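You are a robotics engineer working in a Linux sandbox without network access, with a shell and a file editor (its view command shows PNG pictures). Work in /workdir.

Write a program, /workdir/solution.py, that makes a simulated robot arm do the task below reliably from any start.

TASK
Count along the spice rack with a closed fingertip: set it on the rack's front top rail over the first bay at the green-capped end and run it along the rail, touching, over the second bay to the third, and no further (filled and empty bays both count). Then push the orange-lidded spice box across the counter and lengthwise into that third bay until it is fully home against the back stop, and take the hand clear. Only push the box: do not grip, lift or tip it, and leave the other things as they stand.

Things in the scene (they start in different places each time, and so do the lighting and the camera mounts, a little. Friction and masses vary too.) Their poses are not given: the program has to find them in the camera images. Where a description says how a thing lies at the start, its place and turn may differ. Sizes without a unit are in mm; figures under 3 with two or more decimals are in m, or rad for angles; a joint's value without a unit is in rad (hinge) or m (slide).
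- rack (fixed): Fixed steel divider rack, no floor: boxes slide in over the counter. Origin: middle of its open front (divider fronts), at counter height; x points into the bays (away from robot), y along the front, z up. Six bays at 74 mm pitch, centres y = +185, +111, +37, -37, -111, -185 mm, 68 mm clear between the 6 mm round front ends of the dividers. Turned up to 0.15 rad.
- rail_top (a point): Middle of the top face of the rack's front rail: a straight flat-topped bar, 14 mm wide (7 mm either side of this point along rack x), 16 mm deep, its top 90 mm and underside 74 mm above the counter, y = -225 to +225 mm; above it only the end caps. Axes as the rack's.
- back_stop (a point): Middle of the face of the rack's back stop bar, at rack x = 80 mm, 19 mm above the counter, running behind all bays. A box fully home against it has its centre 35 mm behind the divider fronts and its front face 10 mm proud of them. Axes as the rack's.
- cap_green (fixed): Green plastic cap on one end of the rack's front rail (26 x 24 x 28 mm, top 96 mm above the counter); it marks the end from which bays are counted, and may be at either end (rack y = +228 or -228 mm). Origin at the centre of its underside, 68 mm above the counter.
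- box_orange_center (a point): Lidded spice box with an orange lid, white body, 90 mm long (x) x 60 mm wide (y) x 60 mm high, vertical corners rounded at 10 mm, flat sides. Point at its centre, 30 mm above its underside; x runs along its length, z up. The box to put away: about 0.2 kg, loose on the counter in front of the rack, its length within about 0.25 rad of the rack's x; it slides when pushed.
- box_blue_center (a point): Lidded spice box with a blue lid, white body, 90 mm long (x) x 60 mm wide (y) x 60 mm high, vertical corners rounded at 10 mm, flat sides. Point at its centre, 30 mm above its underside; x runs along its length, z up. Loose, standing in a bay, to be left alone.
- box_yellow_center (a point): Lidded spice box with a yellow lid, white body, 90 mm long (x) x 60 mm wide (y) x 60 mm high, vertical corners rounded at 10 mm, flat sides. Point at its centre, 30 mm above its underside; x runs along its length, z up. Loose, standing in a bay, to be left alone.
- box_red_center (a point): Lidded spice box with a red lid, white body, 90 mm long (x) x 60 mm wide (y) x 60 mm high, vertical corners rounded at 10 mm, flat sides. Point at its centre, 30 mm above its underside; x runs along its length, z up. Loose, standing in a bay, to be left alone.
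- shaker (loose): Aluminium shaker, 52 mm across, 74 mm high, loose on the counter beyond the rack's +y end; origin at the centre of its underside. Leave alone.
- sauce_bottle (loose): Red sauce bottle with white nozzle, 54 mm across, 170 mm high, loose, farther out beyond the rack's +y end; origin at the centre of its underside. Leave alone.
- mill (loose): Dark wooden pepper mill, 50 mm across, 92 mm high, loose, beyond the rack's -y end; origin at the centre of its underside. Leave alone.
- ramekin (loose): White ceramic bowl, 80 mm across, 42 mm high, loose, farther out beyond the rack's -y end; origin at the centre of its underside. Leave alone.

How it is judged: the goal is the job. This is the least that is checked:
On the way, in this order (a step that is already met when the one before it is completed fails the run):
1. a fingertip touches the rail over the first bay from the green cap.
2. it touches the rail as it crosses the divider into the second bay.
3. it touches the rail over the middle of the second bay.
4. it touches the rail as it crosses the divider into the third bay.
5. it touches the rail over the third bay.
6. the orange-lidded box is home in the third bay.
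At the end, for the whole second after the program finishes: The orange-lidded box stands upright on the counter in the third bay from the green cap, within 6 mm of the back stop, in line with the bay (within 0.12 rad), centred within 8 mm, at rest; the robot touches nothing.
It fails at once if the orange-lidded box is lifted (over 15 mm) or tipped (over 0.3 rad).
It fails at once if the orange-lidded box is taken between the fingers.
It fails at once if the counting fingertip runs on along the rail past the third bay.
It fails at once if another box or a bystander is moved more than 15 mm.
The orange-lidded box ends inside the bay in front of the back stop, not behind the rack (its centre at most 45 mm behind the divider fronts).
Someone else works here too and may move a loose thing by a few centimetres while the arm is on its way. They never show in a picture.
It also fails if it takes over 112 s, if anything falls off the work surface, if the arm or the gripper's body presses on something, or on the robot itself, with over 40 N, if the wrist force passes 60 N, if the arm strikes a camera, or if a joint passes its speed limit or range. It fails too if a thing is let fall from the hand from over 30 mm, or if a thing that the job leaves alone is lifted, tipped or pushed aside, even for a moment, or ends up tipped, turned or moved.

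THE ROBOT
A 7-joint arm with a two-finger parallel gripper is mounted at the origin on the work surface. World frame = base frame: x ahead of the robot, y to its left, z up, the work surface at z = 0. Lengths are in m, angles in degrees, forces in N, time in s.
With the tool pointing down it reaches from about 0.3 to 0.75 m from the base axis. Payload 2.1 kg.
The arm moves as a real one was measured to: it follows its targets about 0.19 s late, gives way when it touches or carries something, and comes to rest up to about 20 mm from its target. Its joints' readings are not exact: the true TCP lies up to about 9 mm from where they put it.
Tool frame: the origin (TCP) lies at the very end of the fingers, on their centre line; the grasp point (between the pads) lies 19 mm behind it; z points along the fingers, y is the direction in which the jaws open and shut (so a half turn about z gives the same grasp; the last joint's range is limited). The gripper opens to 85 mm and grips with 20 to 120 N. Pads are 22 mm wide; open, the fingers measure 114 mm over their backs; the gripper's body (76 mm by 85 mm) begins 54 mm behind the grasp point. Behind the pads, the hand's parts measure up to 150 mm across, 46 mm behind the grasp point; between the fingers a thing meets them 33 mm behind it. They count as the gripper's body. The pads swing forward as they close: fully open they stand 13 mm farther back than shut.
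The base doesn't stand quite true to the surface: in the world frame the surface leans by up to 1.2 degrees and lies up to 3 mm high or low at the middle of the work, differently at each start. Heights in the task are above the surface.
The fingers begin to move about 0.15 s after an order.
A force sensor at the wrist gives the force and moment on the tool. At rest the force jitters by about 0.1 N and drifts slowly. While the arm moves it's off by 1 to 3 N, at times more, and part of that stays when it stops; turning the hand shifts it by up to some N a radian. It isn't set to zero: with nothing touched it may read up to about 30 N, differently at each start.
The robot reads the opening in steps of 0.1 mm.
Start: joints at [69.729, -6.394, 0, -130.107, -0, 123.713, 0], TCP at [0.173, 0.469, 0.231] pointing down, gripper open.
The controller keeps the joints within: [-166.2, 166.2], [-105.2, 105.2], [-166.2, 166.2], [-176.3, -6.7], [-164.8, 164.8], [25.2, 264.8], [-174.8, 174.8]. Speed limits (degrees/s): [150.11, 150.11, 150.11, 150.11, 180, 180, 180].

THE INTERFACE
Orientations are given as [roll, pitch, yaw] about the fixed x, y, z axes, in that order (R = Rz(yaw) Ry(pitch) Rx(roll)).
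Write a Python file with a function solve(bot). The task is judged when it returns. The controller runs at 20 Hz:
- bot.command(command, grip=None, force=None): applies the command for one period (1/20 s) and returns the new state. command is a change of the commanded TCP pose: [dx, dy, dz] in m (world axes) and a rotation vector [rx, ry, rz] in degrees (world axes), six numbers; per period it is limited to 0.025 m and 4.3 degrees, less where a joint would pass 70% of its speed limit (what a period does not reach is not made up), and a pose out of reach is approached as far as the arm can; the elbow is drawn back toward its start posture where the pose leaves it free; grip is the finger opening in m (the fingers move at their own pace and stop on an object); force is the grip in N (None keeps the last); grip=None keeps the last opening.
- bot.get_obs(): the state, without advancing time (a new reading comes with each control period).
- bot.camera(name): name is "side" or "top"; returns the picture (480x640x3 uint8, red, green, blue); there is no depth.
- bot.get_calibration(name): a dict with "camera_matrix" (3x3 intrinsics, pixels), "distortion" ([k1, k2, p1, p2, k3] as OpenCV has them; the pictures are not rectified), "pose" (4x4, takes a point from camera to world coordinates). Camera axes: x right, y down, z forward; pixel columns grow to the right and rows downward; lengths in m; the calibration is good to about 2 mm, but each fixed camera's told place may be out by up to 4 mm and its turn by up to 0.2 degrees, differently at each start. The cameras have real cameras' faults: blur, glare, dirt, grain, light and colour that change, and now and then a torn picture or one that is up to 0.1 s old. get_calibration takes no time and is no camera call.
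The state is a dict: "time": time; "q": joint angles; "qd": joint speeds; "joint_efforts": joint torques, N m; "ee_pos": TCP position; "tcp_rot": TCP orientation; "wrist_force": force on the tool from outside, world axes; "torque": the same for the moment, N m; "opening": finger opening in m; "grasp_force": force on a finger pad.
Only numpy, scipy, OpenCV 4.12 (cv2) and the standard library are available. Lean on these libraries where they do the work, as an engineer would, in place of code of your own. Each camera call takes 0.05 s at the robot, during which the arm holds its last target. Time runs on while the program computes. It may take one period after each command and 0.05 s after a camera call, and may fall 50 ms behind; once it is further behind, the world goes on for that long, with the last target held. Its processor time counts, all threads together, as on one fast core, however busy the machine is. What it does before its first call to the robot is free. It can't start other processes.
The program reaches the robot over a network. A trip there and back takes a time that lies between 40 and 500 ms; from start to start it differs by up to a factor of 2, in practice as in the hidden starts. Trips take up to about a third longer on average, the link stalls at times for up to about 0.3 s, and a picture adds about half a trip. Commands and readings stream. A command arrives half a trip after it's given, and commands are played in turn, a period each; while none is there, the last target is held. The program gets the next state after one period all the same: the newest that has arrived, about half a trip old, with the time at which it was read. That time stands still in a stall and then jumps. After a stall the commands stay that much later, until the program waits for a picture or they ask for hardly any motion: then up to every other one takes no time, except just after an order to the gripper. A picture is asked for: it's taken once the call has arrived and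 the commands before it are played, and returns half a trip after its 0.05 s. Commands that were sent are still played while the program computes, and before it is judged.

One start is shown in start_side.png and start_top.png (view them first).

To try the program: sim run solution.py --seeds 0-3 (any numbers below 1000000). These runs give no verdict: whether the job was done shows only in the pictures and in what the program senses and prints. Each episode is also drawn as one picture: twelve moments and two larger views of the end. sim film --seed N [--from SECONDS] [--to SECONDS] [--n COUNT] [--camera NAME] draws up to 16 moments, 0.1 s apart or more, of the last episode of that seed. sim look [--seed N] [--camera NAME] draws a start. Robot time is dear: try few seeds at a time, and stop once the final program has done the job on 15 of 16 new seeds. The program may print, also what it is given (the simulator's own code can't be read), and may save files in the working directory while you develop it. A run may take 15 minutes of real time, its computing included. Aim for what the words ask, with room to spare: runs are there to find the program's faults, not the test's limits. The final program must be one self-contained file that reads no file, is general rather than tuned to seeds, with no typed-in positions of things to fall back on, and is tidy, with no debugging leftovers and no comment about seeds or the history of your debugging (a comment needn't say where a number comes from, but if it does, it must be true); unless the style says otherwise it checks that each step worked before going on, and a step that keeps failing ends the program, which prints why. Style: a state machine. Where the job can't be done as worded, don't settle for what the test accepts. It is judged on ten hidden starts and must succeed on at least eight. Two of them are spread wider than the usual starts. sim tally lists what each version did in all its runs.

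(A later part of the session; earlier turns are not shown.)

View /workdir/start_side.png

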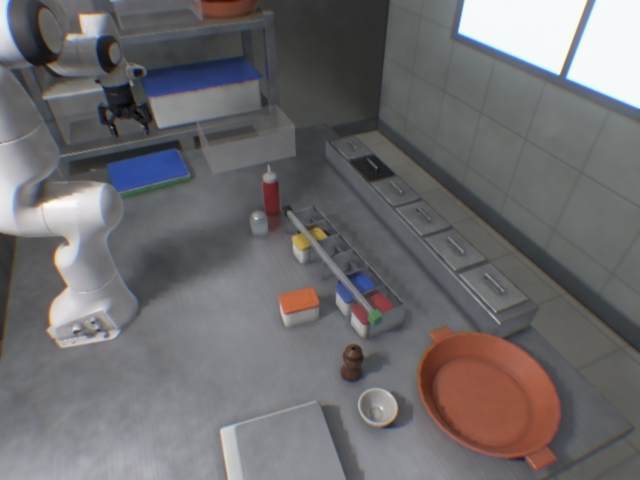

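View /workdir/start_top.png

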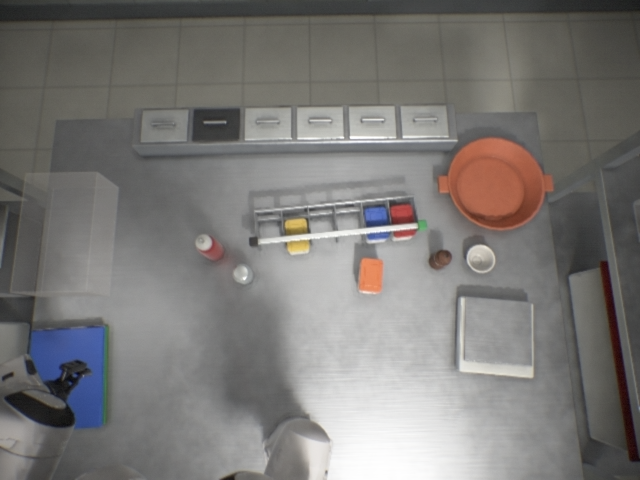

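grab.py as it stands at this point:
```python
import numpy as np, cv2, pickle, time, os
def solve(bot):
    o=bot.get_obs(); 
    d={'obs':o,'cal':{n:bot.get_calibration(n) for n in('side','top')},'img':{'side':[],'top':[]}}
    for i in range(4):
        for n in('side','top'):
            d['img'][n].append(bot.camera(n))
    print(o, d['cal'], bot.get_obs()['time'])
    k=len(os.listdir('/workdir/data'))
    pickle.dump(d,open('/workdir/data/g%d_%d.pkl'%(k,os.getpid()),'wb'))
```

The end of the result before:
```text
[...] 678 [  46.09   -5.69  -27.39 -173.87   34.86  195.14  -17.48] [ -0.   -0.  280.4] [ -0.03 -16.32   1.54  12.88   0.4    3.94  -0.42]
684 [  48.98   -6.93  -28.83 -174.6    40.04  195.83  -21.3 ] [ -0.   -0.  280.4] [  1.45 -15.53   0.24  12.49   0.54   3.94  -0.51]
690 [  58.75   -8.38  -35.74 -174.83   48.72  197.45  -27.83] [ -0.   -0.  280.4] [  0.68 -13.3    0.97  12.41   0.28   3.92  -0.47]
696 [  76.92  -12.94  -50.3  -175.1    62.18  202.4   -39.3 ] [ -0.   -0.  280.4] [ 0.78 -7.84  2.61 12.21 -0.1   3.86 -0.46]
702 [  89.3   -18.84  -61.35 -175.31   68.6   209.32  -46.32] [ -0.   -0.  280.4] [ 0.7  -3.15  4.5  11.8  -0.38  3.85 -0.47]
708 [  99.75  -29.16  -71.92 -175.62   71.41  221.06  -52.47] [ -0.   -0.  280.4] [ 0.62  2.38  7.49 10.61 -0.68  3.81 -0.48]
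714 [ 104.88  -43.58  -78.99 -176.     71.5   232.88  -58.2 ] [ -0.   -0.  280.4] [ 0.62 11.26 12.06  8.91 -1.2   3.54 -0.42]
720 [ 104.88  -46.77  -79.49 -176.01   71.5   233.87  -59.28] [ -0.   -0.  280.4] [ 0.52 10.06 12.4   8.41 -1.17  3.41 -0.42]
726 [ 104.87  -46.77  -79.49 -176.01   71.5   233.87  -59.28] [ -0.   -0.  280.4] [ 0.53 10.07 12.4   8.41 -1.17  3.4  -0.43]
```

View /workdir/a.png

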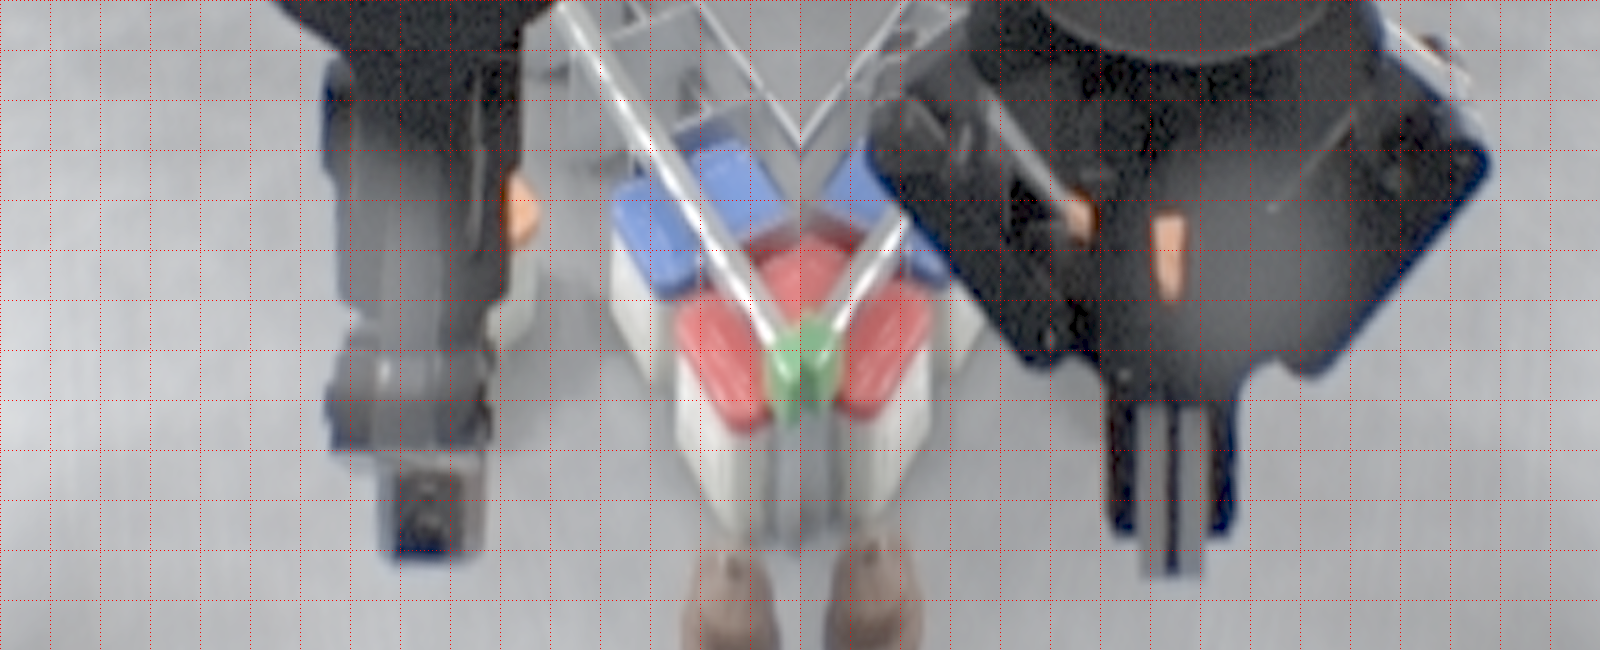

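```bash
cd /workdir; cat > grab.py <<'E'
import numpy as np, cv2, pickle, os, time
def solve(bot):
    d={'cal':{n:bot.get_calibration(n) for n in('side','top')},'img':{'side':[],'top':[]}}
    for i in range(2):
        for n in('side','top'):
            d['img'][n].append(bot.camera(n))
    key=int(abs(d['cal']['top']['pose'][0,3])*1e7)%100000
    print(key,bot.get_obs()['time'],d['cal']['top']['pose'][:3,3].round(3),d['cal']['side']['pose'][:3,3].round(3))
    pickle.dump(d,open('/workdir/data/g_%d.pkl'%key,'wb'))
E
sim run grab.py --seeds 2-4;  sim run grab.py --seeds 6-9; sim run grab.py --seeds 11;sim run grab.py --seeds 13-16; ls data
```

```text
seed 2: ran (2.99 s)
  peaks (forces smoothed over 0.04 s; joint_speed as a share of its limit): {'wrist_N': 0.03, 'joint_speed': 0.0}
  printed:
    40602 1.575 [ 0.284 -0.099  1.193] [ 0.176 -0.856  0.86 ]
seed 3: ran (3.5 s)
  peaks (forces smoothed over 0.04 s; joint_speed as a share of its limit): {'wrist_N': 0.04, 'joint_speed': 0.0}
  printed:
    30986 2.0417 [ 0.293 -0.093  1.221] [ 0.179 -0.848  0.848]
seed 4: ran (3.5 s)
  peaks (forces smoothed over 0.04 s; joint_speed as a share of its limit): {'wrist_N': 0.03, 'joint_speed': 0.0}
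  printed:
    28690 2.0333 [ 0.323 -0.08   1.226] [ 0.181 -0.838  0.873]
3 run
seed 6: ran (2.81 s)
  peaks (forces smoothed over 0.04 s; joint_speed as a share of its limit): {'wrist_N': 0.04, 'joint_speed': 0.0}
  printed:
    47439 1.4167 [ 0.305 -0.075  1.199] [ 0.193 -0.832  0.859]
seed 7: ran (2.93 s)
  peaks (forces smoothed over 0.04 s; joint_speed as a share of its limit): {'wrist_N': 0.04, 'joint_speed': 0.0}
  printed:
    62980 1.5167 [ 0.266 -0.094  1.203] [ 0.163 -0.872  0.847]
seed 8: ran (3.51 s)
  peaks (forces smoothed over 0.04 s; joint_speed as a share of its limit): {'wrist_N': 0.04, 'joint_speed': 0.0}
  printed:
    97473 2.075 [ 0.3   -0.058  1.23 ] [ 0.21  -0.831  0.866]
seed 9: ran (3.18 s)
  peaks (forces smoothed over 0.04 s; joint_speed as a share of its limit): {'wrist_N': 0.03, 'joint_speed': 0.0}
  printed:
    9485 1.7167 [ 0.321 -0.073  1.214] [ 0.182 -0.825  0.878]
4 run
seed 11: ran (3.15 s)
  peaks (forces smoothed over 0.04 s; joint_speed as a share of its limit): {'wrist_N': 0.05, 'joint_speed': 0.0}
  printed:
    40779 1.725 [ 0.294 -0.066  1.225] [ 0.187 -0.859  0.871]
1 run
seed 13: ran (3.18 s)
  peaks (forces smoothed over 0.04 s; joint_speed as a share of its limit): {'wrist_N': 0.07, 'joint_speed': 0.0}
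  printed:
    95147 1.7417 [ 0.33  -0.072  1.226] [ 0.212 -0.855  0.873]
seed 14: ran (3.24 s)
  peaks (forces smoothed over 0.04 s; joint_speed as a share of its limit): {'wrist_N': 0.05, 'joint_speed': 0.0}
  printed:
    95735 1.7917 [ 0.31  -0.053  1.202] [ 0.164 -0.854  0.88 ]
seed 15: ran (2.72 s)
  peaks (forces smoothed over 0.04 s; joint_speed as a share of its limit): {'wrist_N': 0.04, 'joint_speed': 0.0}
  printed:
    53931 1.325 [ 0.315 -0.105  1.218] [ 0.195 -0.862  0.848]
seed 16: ran (3.08 s)
  peaks (forces smoothed over 0.04 s; joint_speed as a share of its limit): {'wrist_N': 0.04, 'joint_speed': 0.0}
  printed:
    31747 1.6667 [ 0.283 -0.065  1.197] [ 0.177 -0.824  0.859]
4 run
g0_863.pkl
g_28690.pkl
g_30986.pkl
g_31747.pkl
g_40602.pkl
g_40779.pkl
g_47439.pkl
g_53931.pkl
g_62980.pkl
g_9485.pkl
g_95147.pkl
g_95735.pkl
g_97473.pkl
p1.pkl
```

```bash
cd /workdir; cat > ds.py <<'E'
import pickle,numpy as np
K={2:40602,3:30986,4:28690,6:47439,7:62980,8:97473,9:9485,11:40779,13:95147,14:95735,15:53931,16:31747}
D={s:pickle.load(open('/workdir/data/g_%d.pkl'%k,'rb')) for s,k in K.items()}
D[0]=pickle.load(open('/workdir/data/g0_863.pkl','rb'))
p=pickle.load(open('/workdir/data/p1.pkl','rb'))
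D[1]=dict(cal=p['cal'],img={'side':[p['shots'][0][2],p['shots'][11][2]],'top':[p['shots'][1][2],p['shots'][12][2]]})
D=dict(sorted(D.items()))
E
python3 -c "
from ds import *
import cv2
def rect(d,n,z):
    c=d['cal'][n];P=np.linalg.inv(c['pose'])
    g=np.mgrid[.72:.34:-.0015,.4:-.4:-.0015]; pts=np.dstack([g[0],g[1],g[0]*0+z])
    uv=cv2.projectPoints(pts.reshape(-1,3),cv2.Rodrigues(P[:3,:3])[0],P[:3,3],c['camera_matrix'],c['distortion'])[0].reshape(*g[0].shape,2).astype('f4')
    return cv2.remap(d['img'][n][0],uv[...,0],uv[...,1],cv2.INTER_CUBIC)
ims=[rect(d,'top',.09) for d in D.values()]; ims.append(ims[0]*0)
cv2.imwrite('a.png',np.vstack([np.hstack(ims[i*3:i*3+3]) for i in range(5)])[...,::-1])
ims=[rect(d,'side',.09) for d in D.values()]; ims.append(ims[0]*0)
cv2.imwrite('b.png',np.vstack([np.hstack(ims[i*3:i*3+3]) for i in range(5)])[...,::-1])
"
```

View /workdir/a.png

View /workdir/b.png

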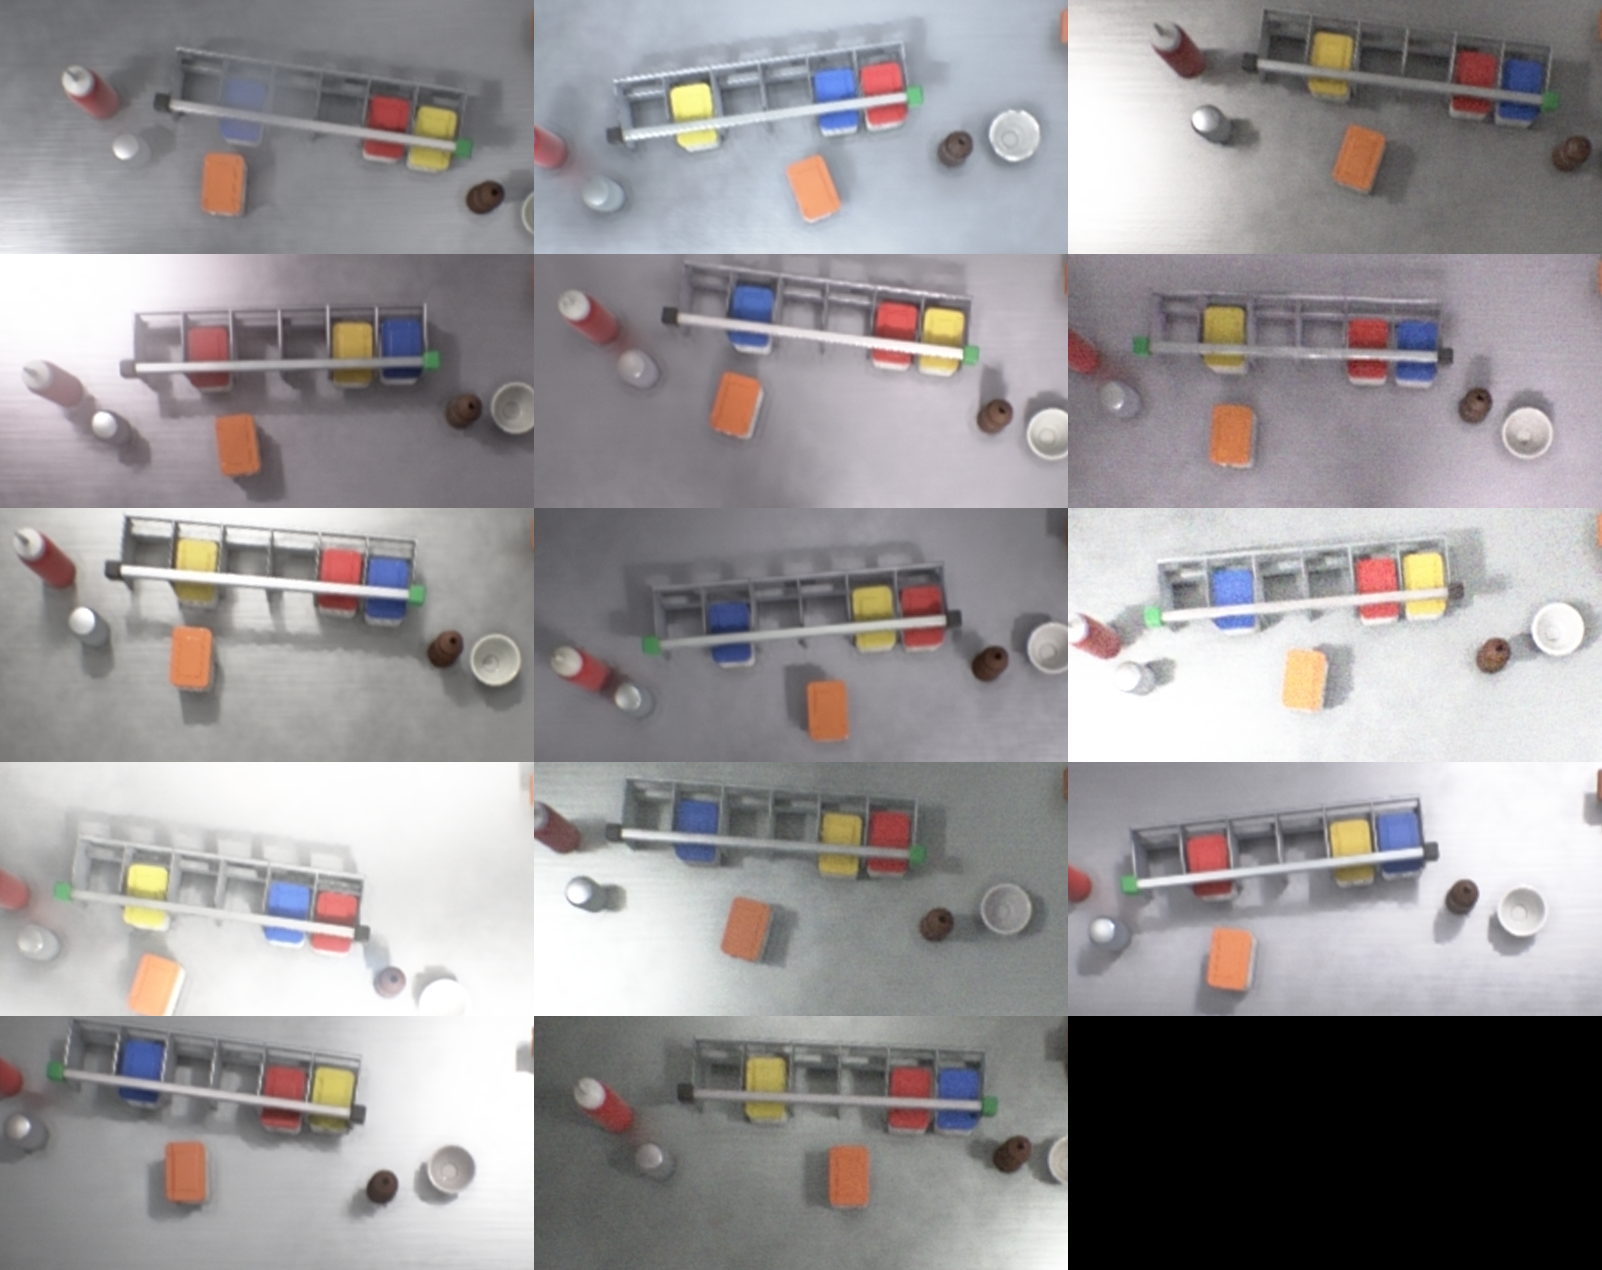

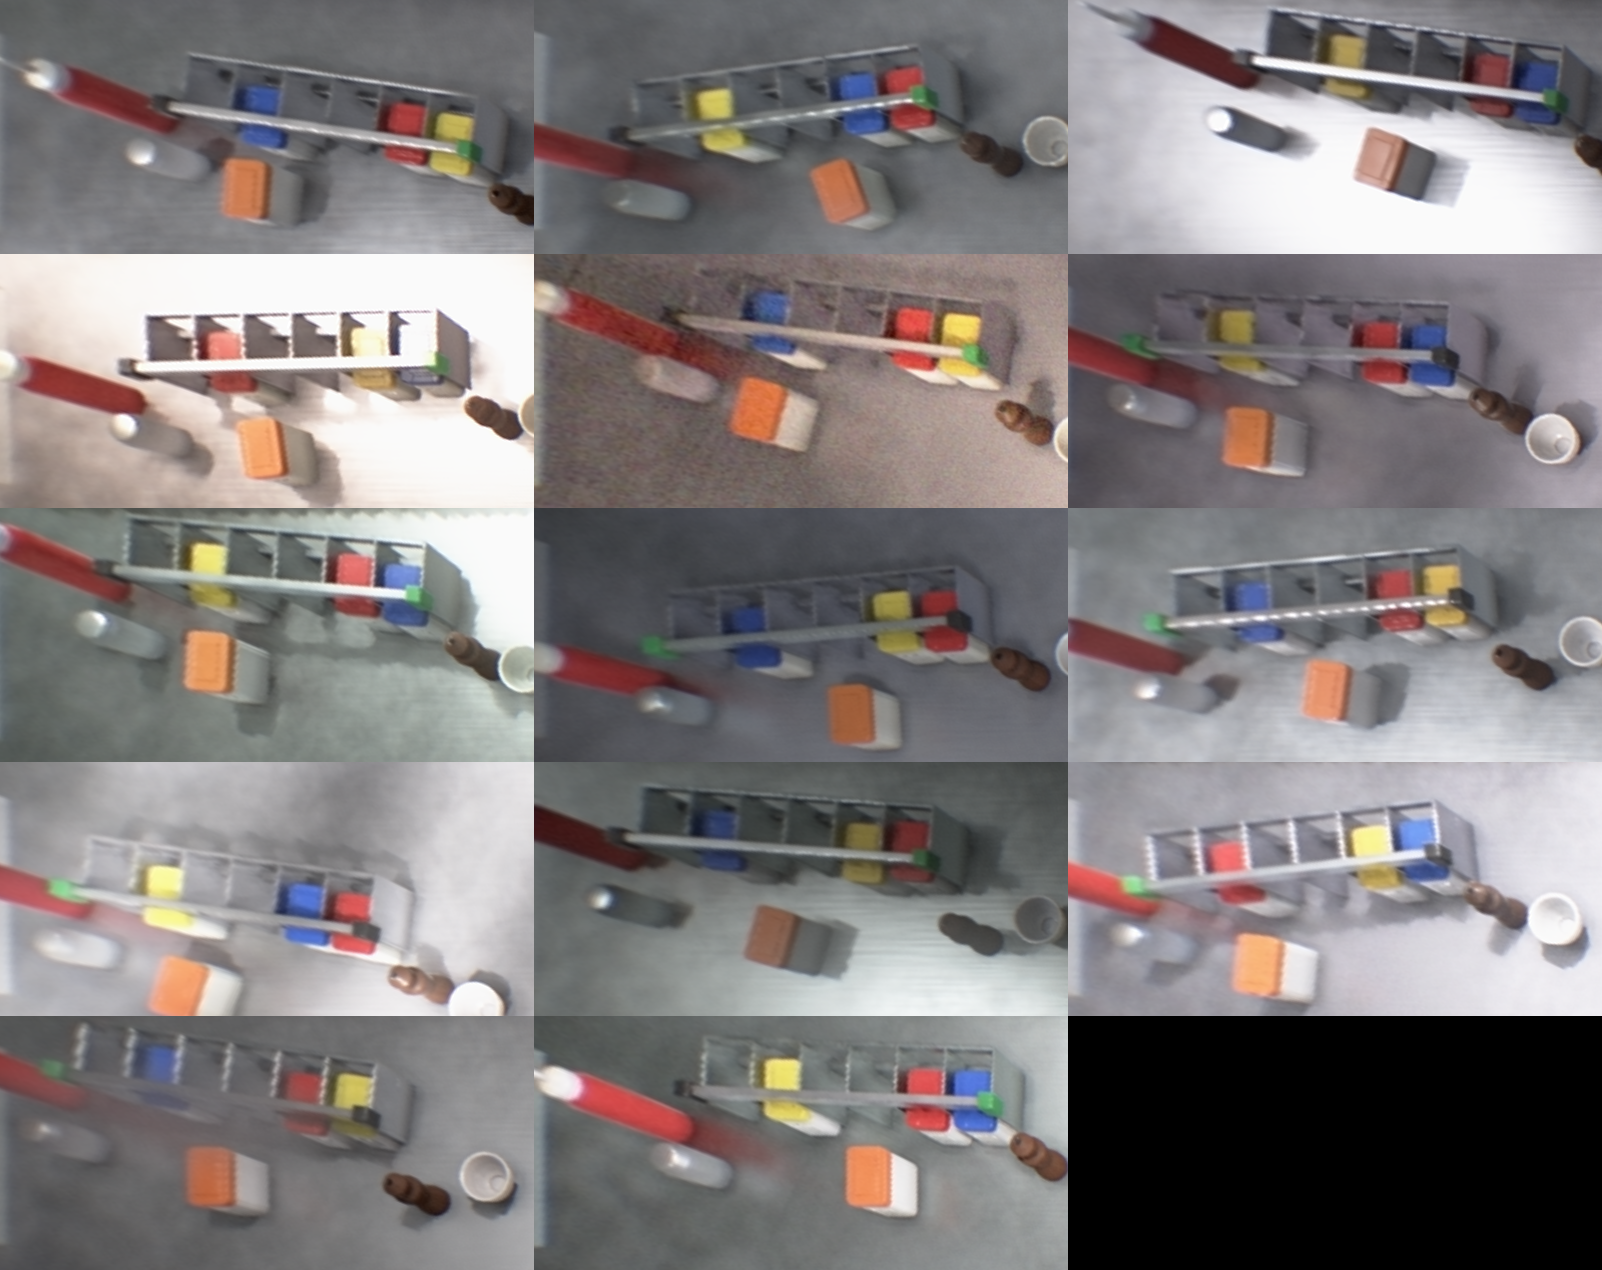

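```bash
cd /workdir; cat > part1.py <<'E'
"""Count along the spice rack with a closed fingertip, then push the orange box into bay three.

The cameras give the rack and the box; three touches at the green end of the rail tie the arm's
readings to the rack.  The box is pushed with the edge of the closed pads in short strokes, with
a look after each: first on a long side, to square it and line it up, then on its end, into the bay.
Lengths are in m, angles in rad, forces in N.  Positions are in the rack's frame unless noted.
"""
import itertools

import cv2
import numpy as np
from scipy.optimize import least_squares
from scipy.spatial.transform import Rotation

# The rack.
PITCH = 0.074
FIRST_BAY_Y = 0.185
RAIL_X, RAIL_HALF, RAIL_TOP = 0.007, 0.007, 0.090
CAP_Y, CAP_HALF, CAP_Z = 0.228, (0.013, 0.012), (0.068, 0.096)
HOME_X = 0.035

# The box.
BOX_HALF, BOX_CORNER, LID_Z = (0.045, 0.030), 0.010, (0.050, 0.060)

# The closed hand.
PAD_HALF = (0.011, 0.007)
HAND_PARTS = (  # blocks that cover it in the tool frame: x range, y range, z range
    ((-0.012, 0.012), (-0.015, 0.015), (-0.040, 0.000)),
    ((-0.020, 0.020), (-0.045, 0.045), (-0.060, -0.038)),
    ((-0.020, 0.020), (-0.066, 0.066), (-0.115, -0.060)),
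    ((-0.038, 0.038), (-0.040, 0.040), (-0.175, -0.100)),
    ((-0.045, 0.045), (-0.045, 0.045), (-0.340, -0.175)),
)


class Failure(Exception):
    """A step did not work."""


def turned(vectors, angle):
    """2-D vectors turned counter-clockwise."""
    c, s = np.cos(angle), np.sin(angle)
    return np.asarray(vectors, float) @ np.array([[c, s], [-s, c]])


def placed(points, pose):
    """2-D points of the frame at pose (x, y, yaw), in the frame that pose is given in."""
    return turned(points, pose[2]) + pose[:2]


def relative(pose, frame):
    """A pose (x, y, yaw) as seen from another."""
    return np.r_[turned(pose[:2] - frame[:2], -frame[2]), pose[2] - frame[2]]


# ---------------------------------------------------------------------------------- seeing

def lid_outline():
    """Points round the lid, one per row: x, y, outward normal (2), lowest and highest z."""
    a, b = np.array(BOX_HALF) - BOX_CORNER
    rows = []
    for s in (-1, 1):
        rows += [(x, s * BOX_HALF[1], 0, s) for x in np.linspace(-a, a, 17)]
        rows += [(s * BOX_HALF[0], y, s, 0) for y in np.linspace(-b, b, 10)]
    return np.c_[rows, np.tile(LID_Z, (len(rows), 1))]


def cap_outline(end):
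    """The same for the cap at the rack's +y (end = 1) or -y (end = -1) end."""
    a, b = CAP_HALF
    rows = []
    for t, s in itertools.product(np.linspace(-0.005, 0.005, 4), (-1, 1)):
        lowest = CAP_Z[0] if s == end else RAIL_TOP
        rows.append((RAIL_X + s * a, end * CAP_Y + t, s, 0, *CAP_Z))
        rows.append((RAIL_X + t, end * CAP_Y + s * b, 0, s, lowest, CAP_Z[1]))
    return np.array(rows)


def sample(image, pixels):
    return cv2.remap(image, pixels.astype(np.float32), None, cv2.INTER_LINEAR,
                     borderMode=cv2.BORDER_REPLICATE)


class Camera:
    """One fixed camera, and the finding of the rack and the box in its pictures (world frame)."""

    PROFILE = np.linspace(-2.75, 2.75, 12)  # pixels across an edge, from inside to outside

    def __init__(self, calibration):
        self.matrix = np.array(calibration["camera_matrix"], float)
        self.distortion = np.array(calibration["distortion"], float)
        self.pose = np.array(calibration["pose"], float)
        inverse = np.linalg.inv(self.pose)
        self.rvec, self.tvec = cv2.Rodrigues(inverse[:3, :3])[0], inverse[:3, 3].copy()

    def project(self, xy, z):
        points = np.concatenate([xy, np.broadcast_to(z, xy.shape[:-1])[..., None]], axis=-1)
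        seen = (points - self.pose[:3, 3]) @ self.pose[:3, :3]
        x, y = seen[..., 0] / seen[..., 2], seen[..., 1] / seen[..., 2]
        k1, k2, p1, p2, k3 = self.distortion
        r2 = x * x + y * y
        radial = 1 + r2 * (k1 + r2 * (k2 + r2 * k3))
        u = x * radial + 2 * p1 * x * y + p2 * (r2 + 2 * x * x)
        v = y * radial + 2 * p2 * x * y + p1 * (r2 + 2 * y * y)
        return np.stack([u, v], axis=-1) @ self.matrix[:2, :2].T + self.matrix[:2, 2]

    def plan_view(self, image, xs, ys, z, frame=np.zeros(3)):
        """The image resampled on a level grid at height z; also the grid's world points."""
        grid = placed(np.stack(np.meshgrid(xs, ys, indexing="ij"), axis=-1), frame)
        return sample(image, self.project(grid, z)), grid

    def balanced(self, picture):
        """Red, green and blue, scaled so that the steel counter is neutral."""
        picture = picture.astype(np.float32)
        counter = self.plan_view(picture, np.arange(0.3, 0.7, 0.01), np.arange(-0.3, 0.3, 0.01), 0.0)[0]
        counter = counter.reshape(-1, 3) + 1
        unclipped = counter[counter.max(axis=1) <= max(245, np.percentile(counter.max(axis=1), 10))]
        tint = np.median(unclipped / unclipped.mean(axis=1, keepdims=True), axis=0)
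        return [channel / t for channel, t in zip(cv2.split(picture), tint)]

    def hand_mask(self, shape, position, rotation):
        """1 where the hand may hide things."""
        mask = np.zeros(shape, np.float32)
        for part in HAND_PARTS:
            corners = position + rotation.apply(list(itertools.product(*part)))
            pixels = self.project(corners[:, :2], corners[:, 2])
            cv2.fillConvexPoly(mask, cv2.convexHull(pixels.round().astype(np.int32)), 1.0)
        return cv2.dilate(mask, np.ones((3, 3)))

    def fit(self, parts, pose, hidden=None):
        """Fit (x, y, yaw) so that each outline lies where its map steps down; parts is a list
        of (map, outline).  Returns the pose and, per outline point, whether an edge is there."""
        outline = np.vstack([rows for _, rows in parts])
        owner = np.concatenate([np.full(len(rows), i) for i, (_, rows) in enumerate(parts)])
        xy, normal = outline[:, :2], outline[:, 2:4]
        for _ in range(5):
            low, high = (self.project(placed(xy, pose), outline[:, i]) for i in (4, 5))
            along = self.project(placed(xy + 1e-3 * turned(normal, np.pi / 2), pose), outline[:, 5]) - high
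            across = turned(along, np.pi / 2) / np.linalg.norm(along, axis=1, keepdims=True)
            z = np.where(((low - high) * across).sum(axis=1) > 0, outline[:, 4], outline[:, 5])
            centre = self.project(placed(xy, pose), z)
            lines = centre[:, None] + self.PROFILE[:, None] * across[:, None]
            values = np.vstack([sample(image, lines[owner == i]) for i, (image, _) in enumerate(parts)])
            inside, outside = values[:, :2].mean(axis=1), values[:, -2:].mean(axis=1)
            step = np.maximum(inside - outside, 1e-3)
            usual = np.array([np.percentile(step[owner == i], 70) for i in range(len(parts))])[owner]
            usable = step > np.maximum(0.3 * usual, 4)
            if hidden is not None:
                usable &= sample(hidden, lines).max(axis=1) == 0
            if usable.sum() < 10:
                return pose, np.zeros(len(xy), bool)
            filled = ((values[:, 1:-1] - outside[:, None]) / step[:, None]).sum(axis=1)
            spacing = self.PROFILE[1] - self.PROFILE[0]
            edge = centre + across * np.clip(spacing * (filled - 5), -2.5, 2.5)[:, None]

            def misses(p):
                return ((self.project(placed(xy, p), z) - edge) * across).sum(axis=1)

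            pose = least_squares(lambda p: misses(p)[usable], pose, loss="soft_l1", f_scale=0.4,
                                 x_scale=(1e-3, 1e-3, 1e-2), xtol=1e-4, max_nfev=5).x
        self.last = misses(pose), usable, outline
        return pose, usable & (np.abs(misses(pose)) < 0.9)

    def find_rack(self, picture):
        """The rack's pose and the end (+1 or -1) that has the green cap, or None."""
        r, g, b = self.balanced(picture)
        green, grey = g - np.maximum(r, b), (r + g + b) / 3
        cell = 0.002
        xs, ys = np.arange(0.35, 0.80, cell), np.arange(-0.45, 0.45, cell)
        view, grid = self.plan_view(green, xs, ys, 0.088)
        spot = cv2.blur(view, (11, 11)) - cv2.blur(view.clip(0), (31, 31))
        green_at = grid[np.unravel_index(spot.argmax(), spot.shape)]
        end = 1 if green_at[1] > 0 else -1

        # The black cap lies a rail's length away and is darker than all that is round it.
        shade = cv2.blur(np.log(self.plan_view(grey, xs, ys, 0.088)[0] + 10), (7, 7))
        around = np.sort([np.roll(shade, shift, axis=(0, 1)) for shift in
                          ((12, 0), (-12, 0), (0, 12), (0, -12), (10, 10), (10, -10), (-10, 10), (-10, -10))],
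                         axis=0)
        darkness = around[:4].mean(axis=0) - shade
        span = end * (green_at - grid)
        yaws = np.arctan2(-span[..., 0], span[..., 1])
        darkness[(np.abs(np.linalg.norm(span, axis=2) - 2 * CAP_Y) > 0.012) | (np.abs(yaws) > 0.3)] = -np.inf
        best = np.unravel_index(darkness.argmax(), darkness.shape)
        pose = np.r_[(green_at + grid[best]) / 2 - turned((RAIL_X, 0), yaws[best]), yaws[best]]
        pose, found = self.fit([(green, cap_outline(end)), (-grey, cap_outline(-end))], pose)
        self.dbg = spot.max(), darkness.max(), found.reshape(2, -1).mean(axis=1)
        return (pose, end) if found.reshape(2, -1).mean(axis=1).min() >= 0.5 else None

    def find_box(self, picture, rack, hand=None):
        """The pose of the orange box, looked for in front of the rack and in it, or None."""
        r, g, b = self.balanced(picture)
        orange = np.minimum(r - g, 1.5 * (g - b))
        cell = 0.003
        view, grid = self.plan_view(orange, np.arange(-0.33, 0.12, cell), np.arange(-0.28, 0.28, cell),
                                    np.mean(LID_Z), rack)
        offsets = np.stack(np.mgrid[-22:23, -22:23], axis=-1) * cell
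        best_score, pose = -np.inf, None
        for yaw in np.arange(-0.6, 0.61, 0.1):
            beyond = (np.abs(turned(offsets, -yaw)) - BOX_HALF).max(axis=-1)
            lid, rim = beyond < 0, (beyond > 0.002) & (beyond < 0.012)
            score = cv2.filter2D(view, -1, (lid / lid.sum() - rim / rim.sum()).astype(np.float32))
            if score.max() > best_score:
                best_score = score.max()
                pose = np.r_[grid[np.unravel_index(score.argmax(), score.shape)], rack[2] + yaw]
        outline = lid_outline()
        hidden = None if hand is None else self.hand_mask(orange.shape, *hand)
        pose, found = self.fit([(orange, outline)], pose, hidden)
        on_ends = found[outline[:, 2] != 0].sum()
        on_sides = min(found[outline[:, 3] == s].sum() for s in (-1, 1))
        self.dbg = best_score, found.mean()
        return pose if best_score > 8 and found.mean() >= 0.5 and on_ends >= 6 and on_sides >= 5 else None
E
cat > tv.py <<'E'
from ds import *
from part1 import *
import time
np.set_printoptions(precision=1,suppress=True,linewidth=200)
M={}
def acc(k,c):
    m,u,o=c.last
    M.setdefault(k,[]).append(np.where(u,m,np.nan))
for s,d in D.items():
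    C={n:Camera(d['cal'][n]) for n in('top','side')}
    rack=None
    for n in C:
      for im in d['img'][n][:2]:
        t=time.process_time(); r=C[n].find_rack(im); t1=time.process_time(); dbg=C[n].dbg
        if r: acc((n,'rack',r[1]),C[n])
        if rack is None: rack=r[0]
        b=C[n].find_box(im,rack); t2=time.process_time(); acc((n,'box'),C[n])
        u=[1e3,1e3,57.3]
        print(s,n[0],r and (r[0]*u,r[1]),'%.0f %.2f'%dbg[:2],dbg[2],'| box',None if b is None else relative(b,rack)*u,'%.0f %.2f'%C[n].dbg,'t %.2f %.2f'%(t1-t,t2-t1))
np.set_printoptions(precision=2)
for k,v in M.items():
    m=np.nanmean(v,0)
    print(k, m.reshape(2,4,4).mean(1).ravel() if k[1]=='rack' else [m[:17].mean(),m[17:27].mean(),m[27:44].mean(),m[44:].mean()])
E
OMP_NUM_THREADS=1 python3 tv.py
```

```text
0 t (array([526.7, -67.9,  -8.6]), -1) 30 0.45 [1. 1.] | box [-95.7 125.5   4.7] 50 1.00 t 0.06 0.03
0 t (array([526.6, -67.8,  -8.6]), -1) 30 0.45 [1. 1.] | box [-95.6 125.5   4.6] 50 1.00 t 0.04 0.03
0 s None 32 0.33 [0.6 0.2] | box [-96.1 126.2   7. ] 46 0.98 t 0.04 0.03
0 s None 32 0.33 [0.6 0.2] | box [-96.1 126.3   7. ] 46 0.98 t 0.04 0.03
1 t (array([540. ,  53. ,   7.8]), -1) 45 0.41 [1.  0.8] | box [-105.8  -57.2   13.4] 64 1.00 t 0.04 0.03
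1 t (array([540.8,  53. ,   7.7]), -1) 49 0.44 [1. 1.] | box [-105.9  -57.2   13.4] 63 1.00 t 0.04 0.03
1 s (array([538.9,  42.2,   8.1]), -1) 32 0.25 [0.6 0.8] | box [-103.2  -61.4   13.5] 39 1.00 t 0.04 0.03
1 s (array([541. ,  42.7,   7.6]), -1) 43 0.22 [0.6 0.9] | box [-102.5  -61.2   14.9] 50 1.00 t 0.04 0.04
2 t (array([591.7, -97.1,  -7.3]), -1) 25 0.38 [1.  0.9] | box [-108.    49.5  -11.7] 48 1.00 t 0.04 0.03
2 t (array([592.4, -97.3,  -7.2]), -1) 25 0.40 [0.8 0.9] | box [-107.9   49.8  -10.6] 48 1.00 t 0.04 0.03
2 s (array([ 582.1, -103. ,   -4.5]), -1) 22 0.47 [0.5 0.6] | box [-100.1   52.4   -8.7] 22 0.96 t 0.04 0.03
2 s (array([ 582.2, -103. ,   -4.5]), -1) 22 0.46 [0.5 0.6] | box [-100.    52.3   -8.6] 22 0.94 t 0.04 0.03
3 t (array([549.2, -19.6,   1.6]), -1) 34 0.27 [1. 1.] | box [-108.3   70.8    5.6] 47 1.00 t 0.04 0.03
3 t (array([549. , -19.6,   1.6]), -1) 34 0.27 [1. 1.] | box [-108.3   70.8    5.6] 47 1.00 t 0.04 0.03
3 s None 26 0.49 [0.8 0.4] | box [-105.8   68.6    7.2] 40 1.00 t 0.04 0.03
3 s None 26 0.51 [0.8 0.4] | box [-105.5   68.6    7.4] 42 1.00 t 0.04 0.03
4 t (array([592.2, -28.8,  -7.4]), -1) 41 0.52 [1.  0.8] | box [-107.6  119.6   -7.9] 52 1.00 t 0.04 0.03
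4 t (array([592.1, -28.9,  -7.4]), -1) 41 0.52 [1.  0.8] | box [-107.5  119.6   -8. ] 52 1.00 t 0.04 0.03
4 s (array([590.8, -32.8,  -6.9]), -1) 50 0.33 [0.8 0.7] | box [-106.7  117.4   -7.3] 50 1.00 t 0.04 0.03
4 s (array([590.8, -31.3,  -6.8]), -1) 53 0.32 [0.7 0.7] | box [-107.4  116.9   -5.9] 50 1.00 t 0.04 0.03
6 t (array([568.2,  63.2,  -2. ]), 1) 28 0.37 [1. 1.] | box [-117.4   95.5   -2. ] 60 1.00 t 0.04 0.03
6 t (array([567.8,  63. ,  -1.9]), 1) 31 0.37 [1. 1.] | box [-117.5   95.3   -1.7] 64 1.00 t 0.04 0.04
6 s (array([568.1,  70.8,  -2.5]), 1) 23 0.34 [1.  0.6] | box [-114.5  105.6   -1.8] 49 1.00 t 0.04 0.03
6 s (array([568.3,  70.6,  -2.4]), 1) 22 0.35 [1.  0.6] | box [-114.5  105.6   -1.8] 45 1.00 t 0.04 0.04
7 t (array([603.4,   3.7,  -4.7]), -1) 36 0.62 [1.  0.9] | box [-108.2  108.     0.9] 53 1.00 t 0.04 0.03
7 t (array([603.4,   3.7,  -4.7]), -1) 36 0.62 [1. 1.] | box [-108.2  108.     0.7] 54 1.00 t 0.04 0.03
7 s None 32 0.16 [0.5 0.3] | box [-108.   117.6    2.4] 53 1.00 t 0.04 0.03
7 s None 34 0.17 [0.5 0.3] | box [-108.   117.7    2.3] 54 1.00 t 0.04 0.03
8 t (array([527.4,  -2.1,   4.8]), 1) 32 0.37 [1.  0.8] | box [-109.7  -27.9   -1.7] 54 1.00 t 0.04 0.03
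8 t (array([527.5,  -2. ,   4.8]), 1) 33 0.37 [1.  0.8] | box [-109.7  -27.9   -1.7] 56 1.00 t 0.04 0.03
8 s (array([526.2,  -7.8,   5. ]), 1) 26 0.43 [1.  0.8] | box [-108.5  -31.2   -1.2] 42 1.00 t 0.04 0.03
8 s (array([526.1,  -7.9,   5. ]), 1) 26 0.43 [1.  0.8] | box [-108.3  -31.2   -1.4] 43 1.00 t 0.04 0.03
9 t (array([568.3,  45.3,   4.3]), 1) 45 0.44 [1.  0.9] | box [-99.7  12.9 -10.4] 35 1.00 t 0.04 0.03
9 t (array([569.3,  45.6,   4.6]), 1) 47 0.45 [1.  0.9] | box [-99.7  12.6 -10.6] 41 1.00 t 0.04 0.03
9 s (array([558.5,  41.6,   4.9]), 1) 30 0.56 [1.  0.5] | box [-107.2   13.   -10.2] 45 0.98 t 0.04 0.04
9 s (array([558.7,  41.6,   4.8]), 1) 28 0.56 [1.  0.5] | box [-107.4   13.2  -10.5] 43 0.98 t 0.04 0.04
11 t (array([487.9,  83.7,  -8.1]), 1) 34 0.30 [1.  0.9] | box [-112.8   78.8  -10.8] 46 1.00 t 0.04 0.03
11 t (array([487.6,  83.6,  -8. ]), 1) 40 0.26 [1.  0.9] | box [-112.8   77.4   -9.7] 50 1.00 t 0.04 0.03
11 s (array([493.6,  82.6,  -7.3]), 1) 40 0.35 [1.  0.6] | box [-109.    74.6   -9.3] 52 1.00 t 0.04 0.03
11 s (array([493.5,  82.3,  -7.3]), 1) 29 0.41 [1.  0.7] | box [-108.3   76.6  -10.2] 50 1.00 t 0.04 0.03
13 t (array([591.9,  53.6,  -4.2]), -1) 25 0.35 [1.  0.8] | box [-119.2   24.1  -11.2] 33 1.00 t 0.04 0.04
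13 t (array([592. ,  53.9,  -4.2]), -1) 25 0.37 [1.  0.8] | box [-118.9   24.3  -11.3] 34 1.00 t 0.04 0.03
13 s (array([540.2,  38.9,   7. ]), -1) 15 0.22 [0.5 0.8] | box [-121.4   18.1  -10.6] 19 1.00 t 0.04 0.04
13 s (array([540.3,  38.9,   7.1]), -1) 17 0.22 [0.5 0.8] | box [-121.4   17.9  -11.4] 22 1.00 t 0.04 0.03
14 t (array([555.4,  82.4,   6.3]), 1) 40 0.40 [1. 1.] | box [-116.5   95.2  -13.9] 58 1.00 t 0.04 0.03
14 t (array([555.5,  82.4,   6.3]), 1) 35 0.40 [1. 1.] | box [-116.8   95.2  -14.3] 49 1.00 t 0.04 0.03
14 s None 42 0.33 [1.  0.4] | box [-118.3   87.2  -11.5] 45 1.00 t 0.04 0.04
14 s (array([547.7,  73.6,   4.8]), 1) 43 0.33 [1.  0.6] | box [-118.3   87.2  -11.6] 42 1.00 t 0.04 0.04
15 t (array([599.2,  91.2,  -8. ]), 1) 26 0.43 [1. 1.] | box [-111.5   21.9    8. ] 36 1.00 t 0.04 0.04
15 t (array([599.1,  91.2,  -8. ]), 1) 26 0.43 [1. 1.] | box [-111.3   21.9    7.8] 37 1.00 t 0.04 0.03
15 s (array([686. ,  92.2,  13.1]), 1) 16 0.26 [1.  0.6] | box [-108.9   19.7    8.8] 32 1.00 t 0.04 0.04
15 s (array([685.4,  92.6,  13. ]), 1) 20 0.26 [1.  0.6] | box [-108.8   19.6    9.5] 40 1.00 t 0.04 0.04
16 t (array([589.8, -54.4,  -2.3]), -1) 24 0.50 [0.9 1. ] | box [-101.4  -21.2    2.2] 38 1.00 t 0.04 0.04
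16 t (array([589.4, -54.3,  -2.3]), -1) 24 0.51 [0.9 1. ] | box [-101.6  -21.     1.6] 38 1.00 t 0.04 0.04
16 s (array([594.9, -50.8,  -2.3]), -1) 42 0.33 [0.9 0.5] | box [-94.2 -17.5   2.8] 57 1.00 t 0.04 0.04
16 s (array([594.8, -51.1,  -2.3]), -1) 42 0.33 [0.8 0.5] | box [-94.3 -17.5   2.8] 57 1.00 t 0.04 0.04
('top', 'rack', -1) [ 0.54  0.4   0.51  0.02  0.66 -0.02  0.57  0.43]
('top', 'box') [np.float64(0.18750795785850433), np.float64(0.10680989368143759), np.float64(0.18976497516494062), np.float64(0.10813718404932407)]
('side', 'box') [np.float64(0.18517929668582384), np.float64(0.2996769016318491), np.float64(0.2072706540421563), np.float64(0.30665230184715747)]
('side', 'rack', -1) [ 0.68  0.99  0.31 -0.11  0.43 -0.13 -0.01  0.74]
('top', 'rack', 1) [ 0.36  0.03  0.34  0.6   0.46  0.35  0.36 -0.1 ]
('side', 'rack', 1) [ 0.32 -0.13  0.31  0.15  0.1   0.75  0.05  0.45]
```

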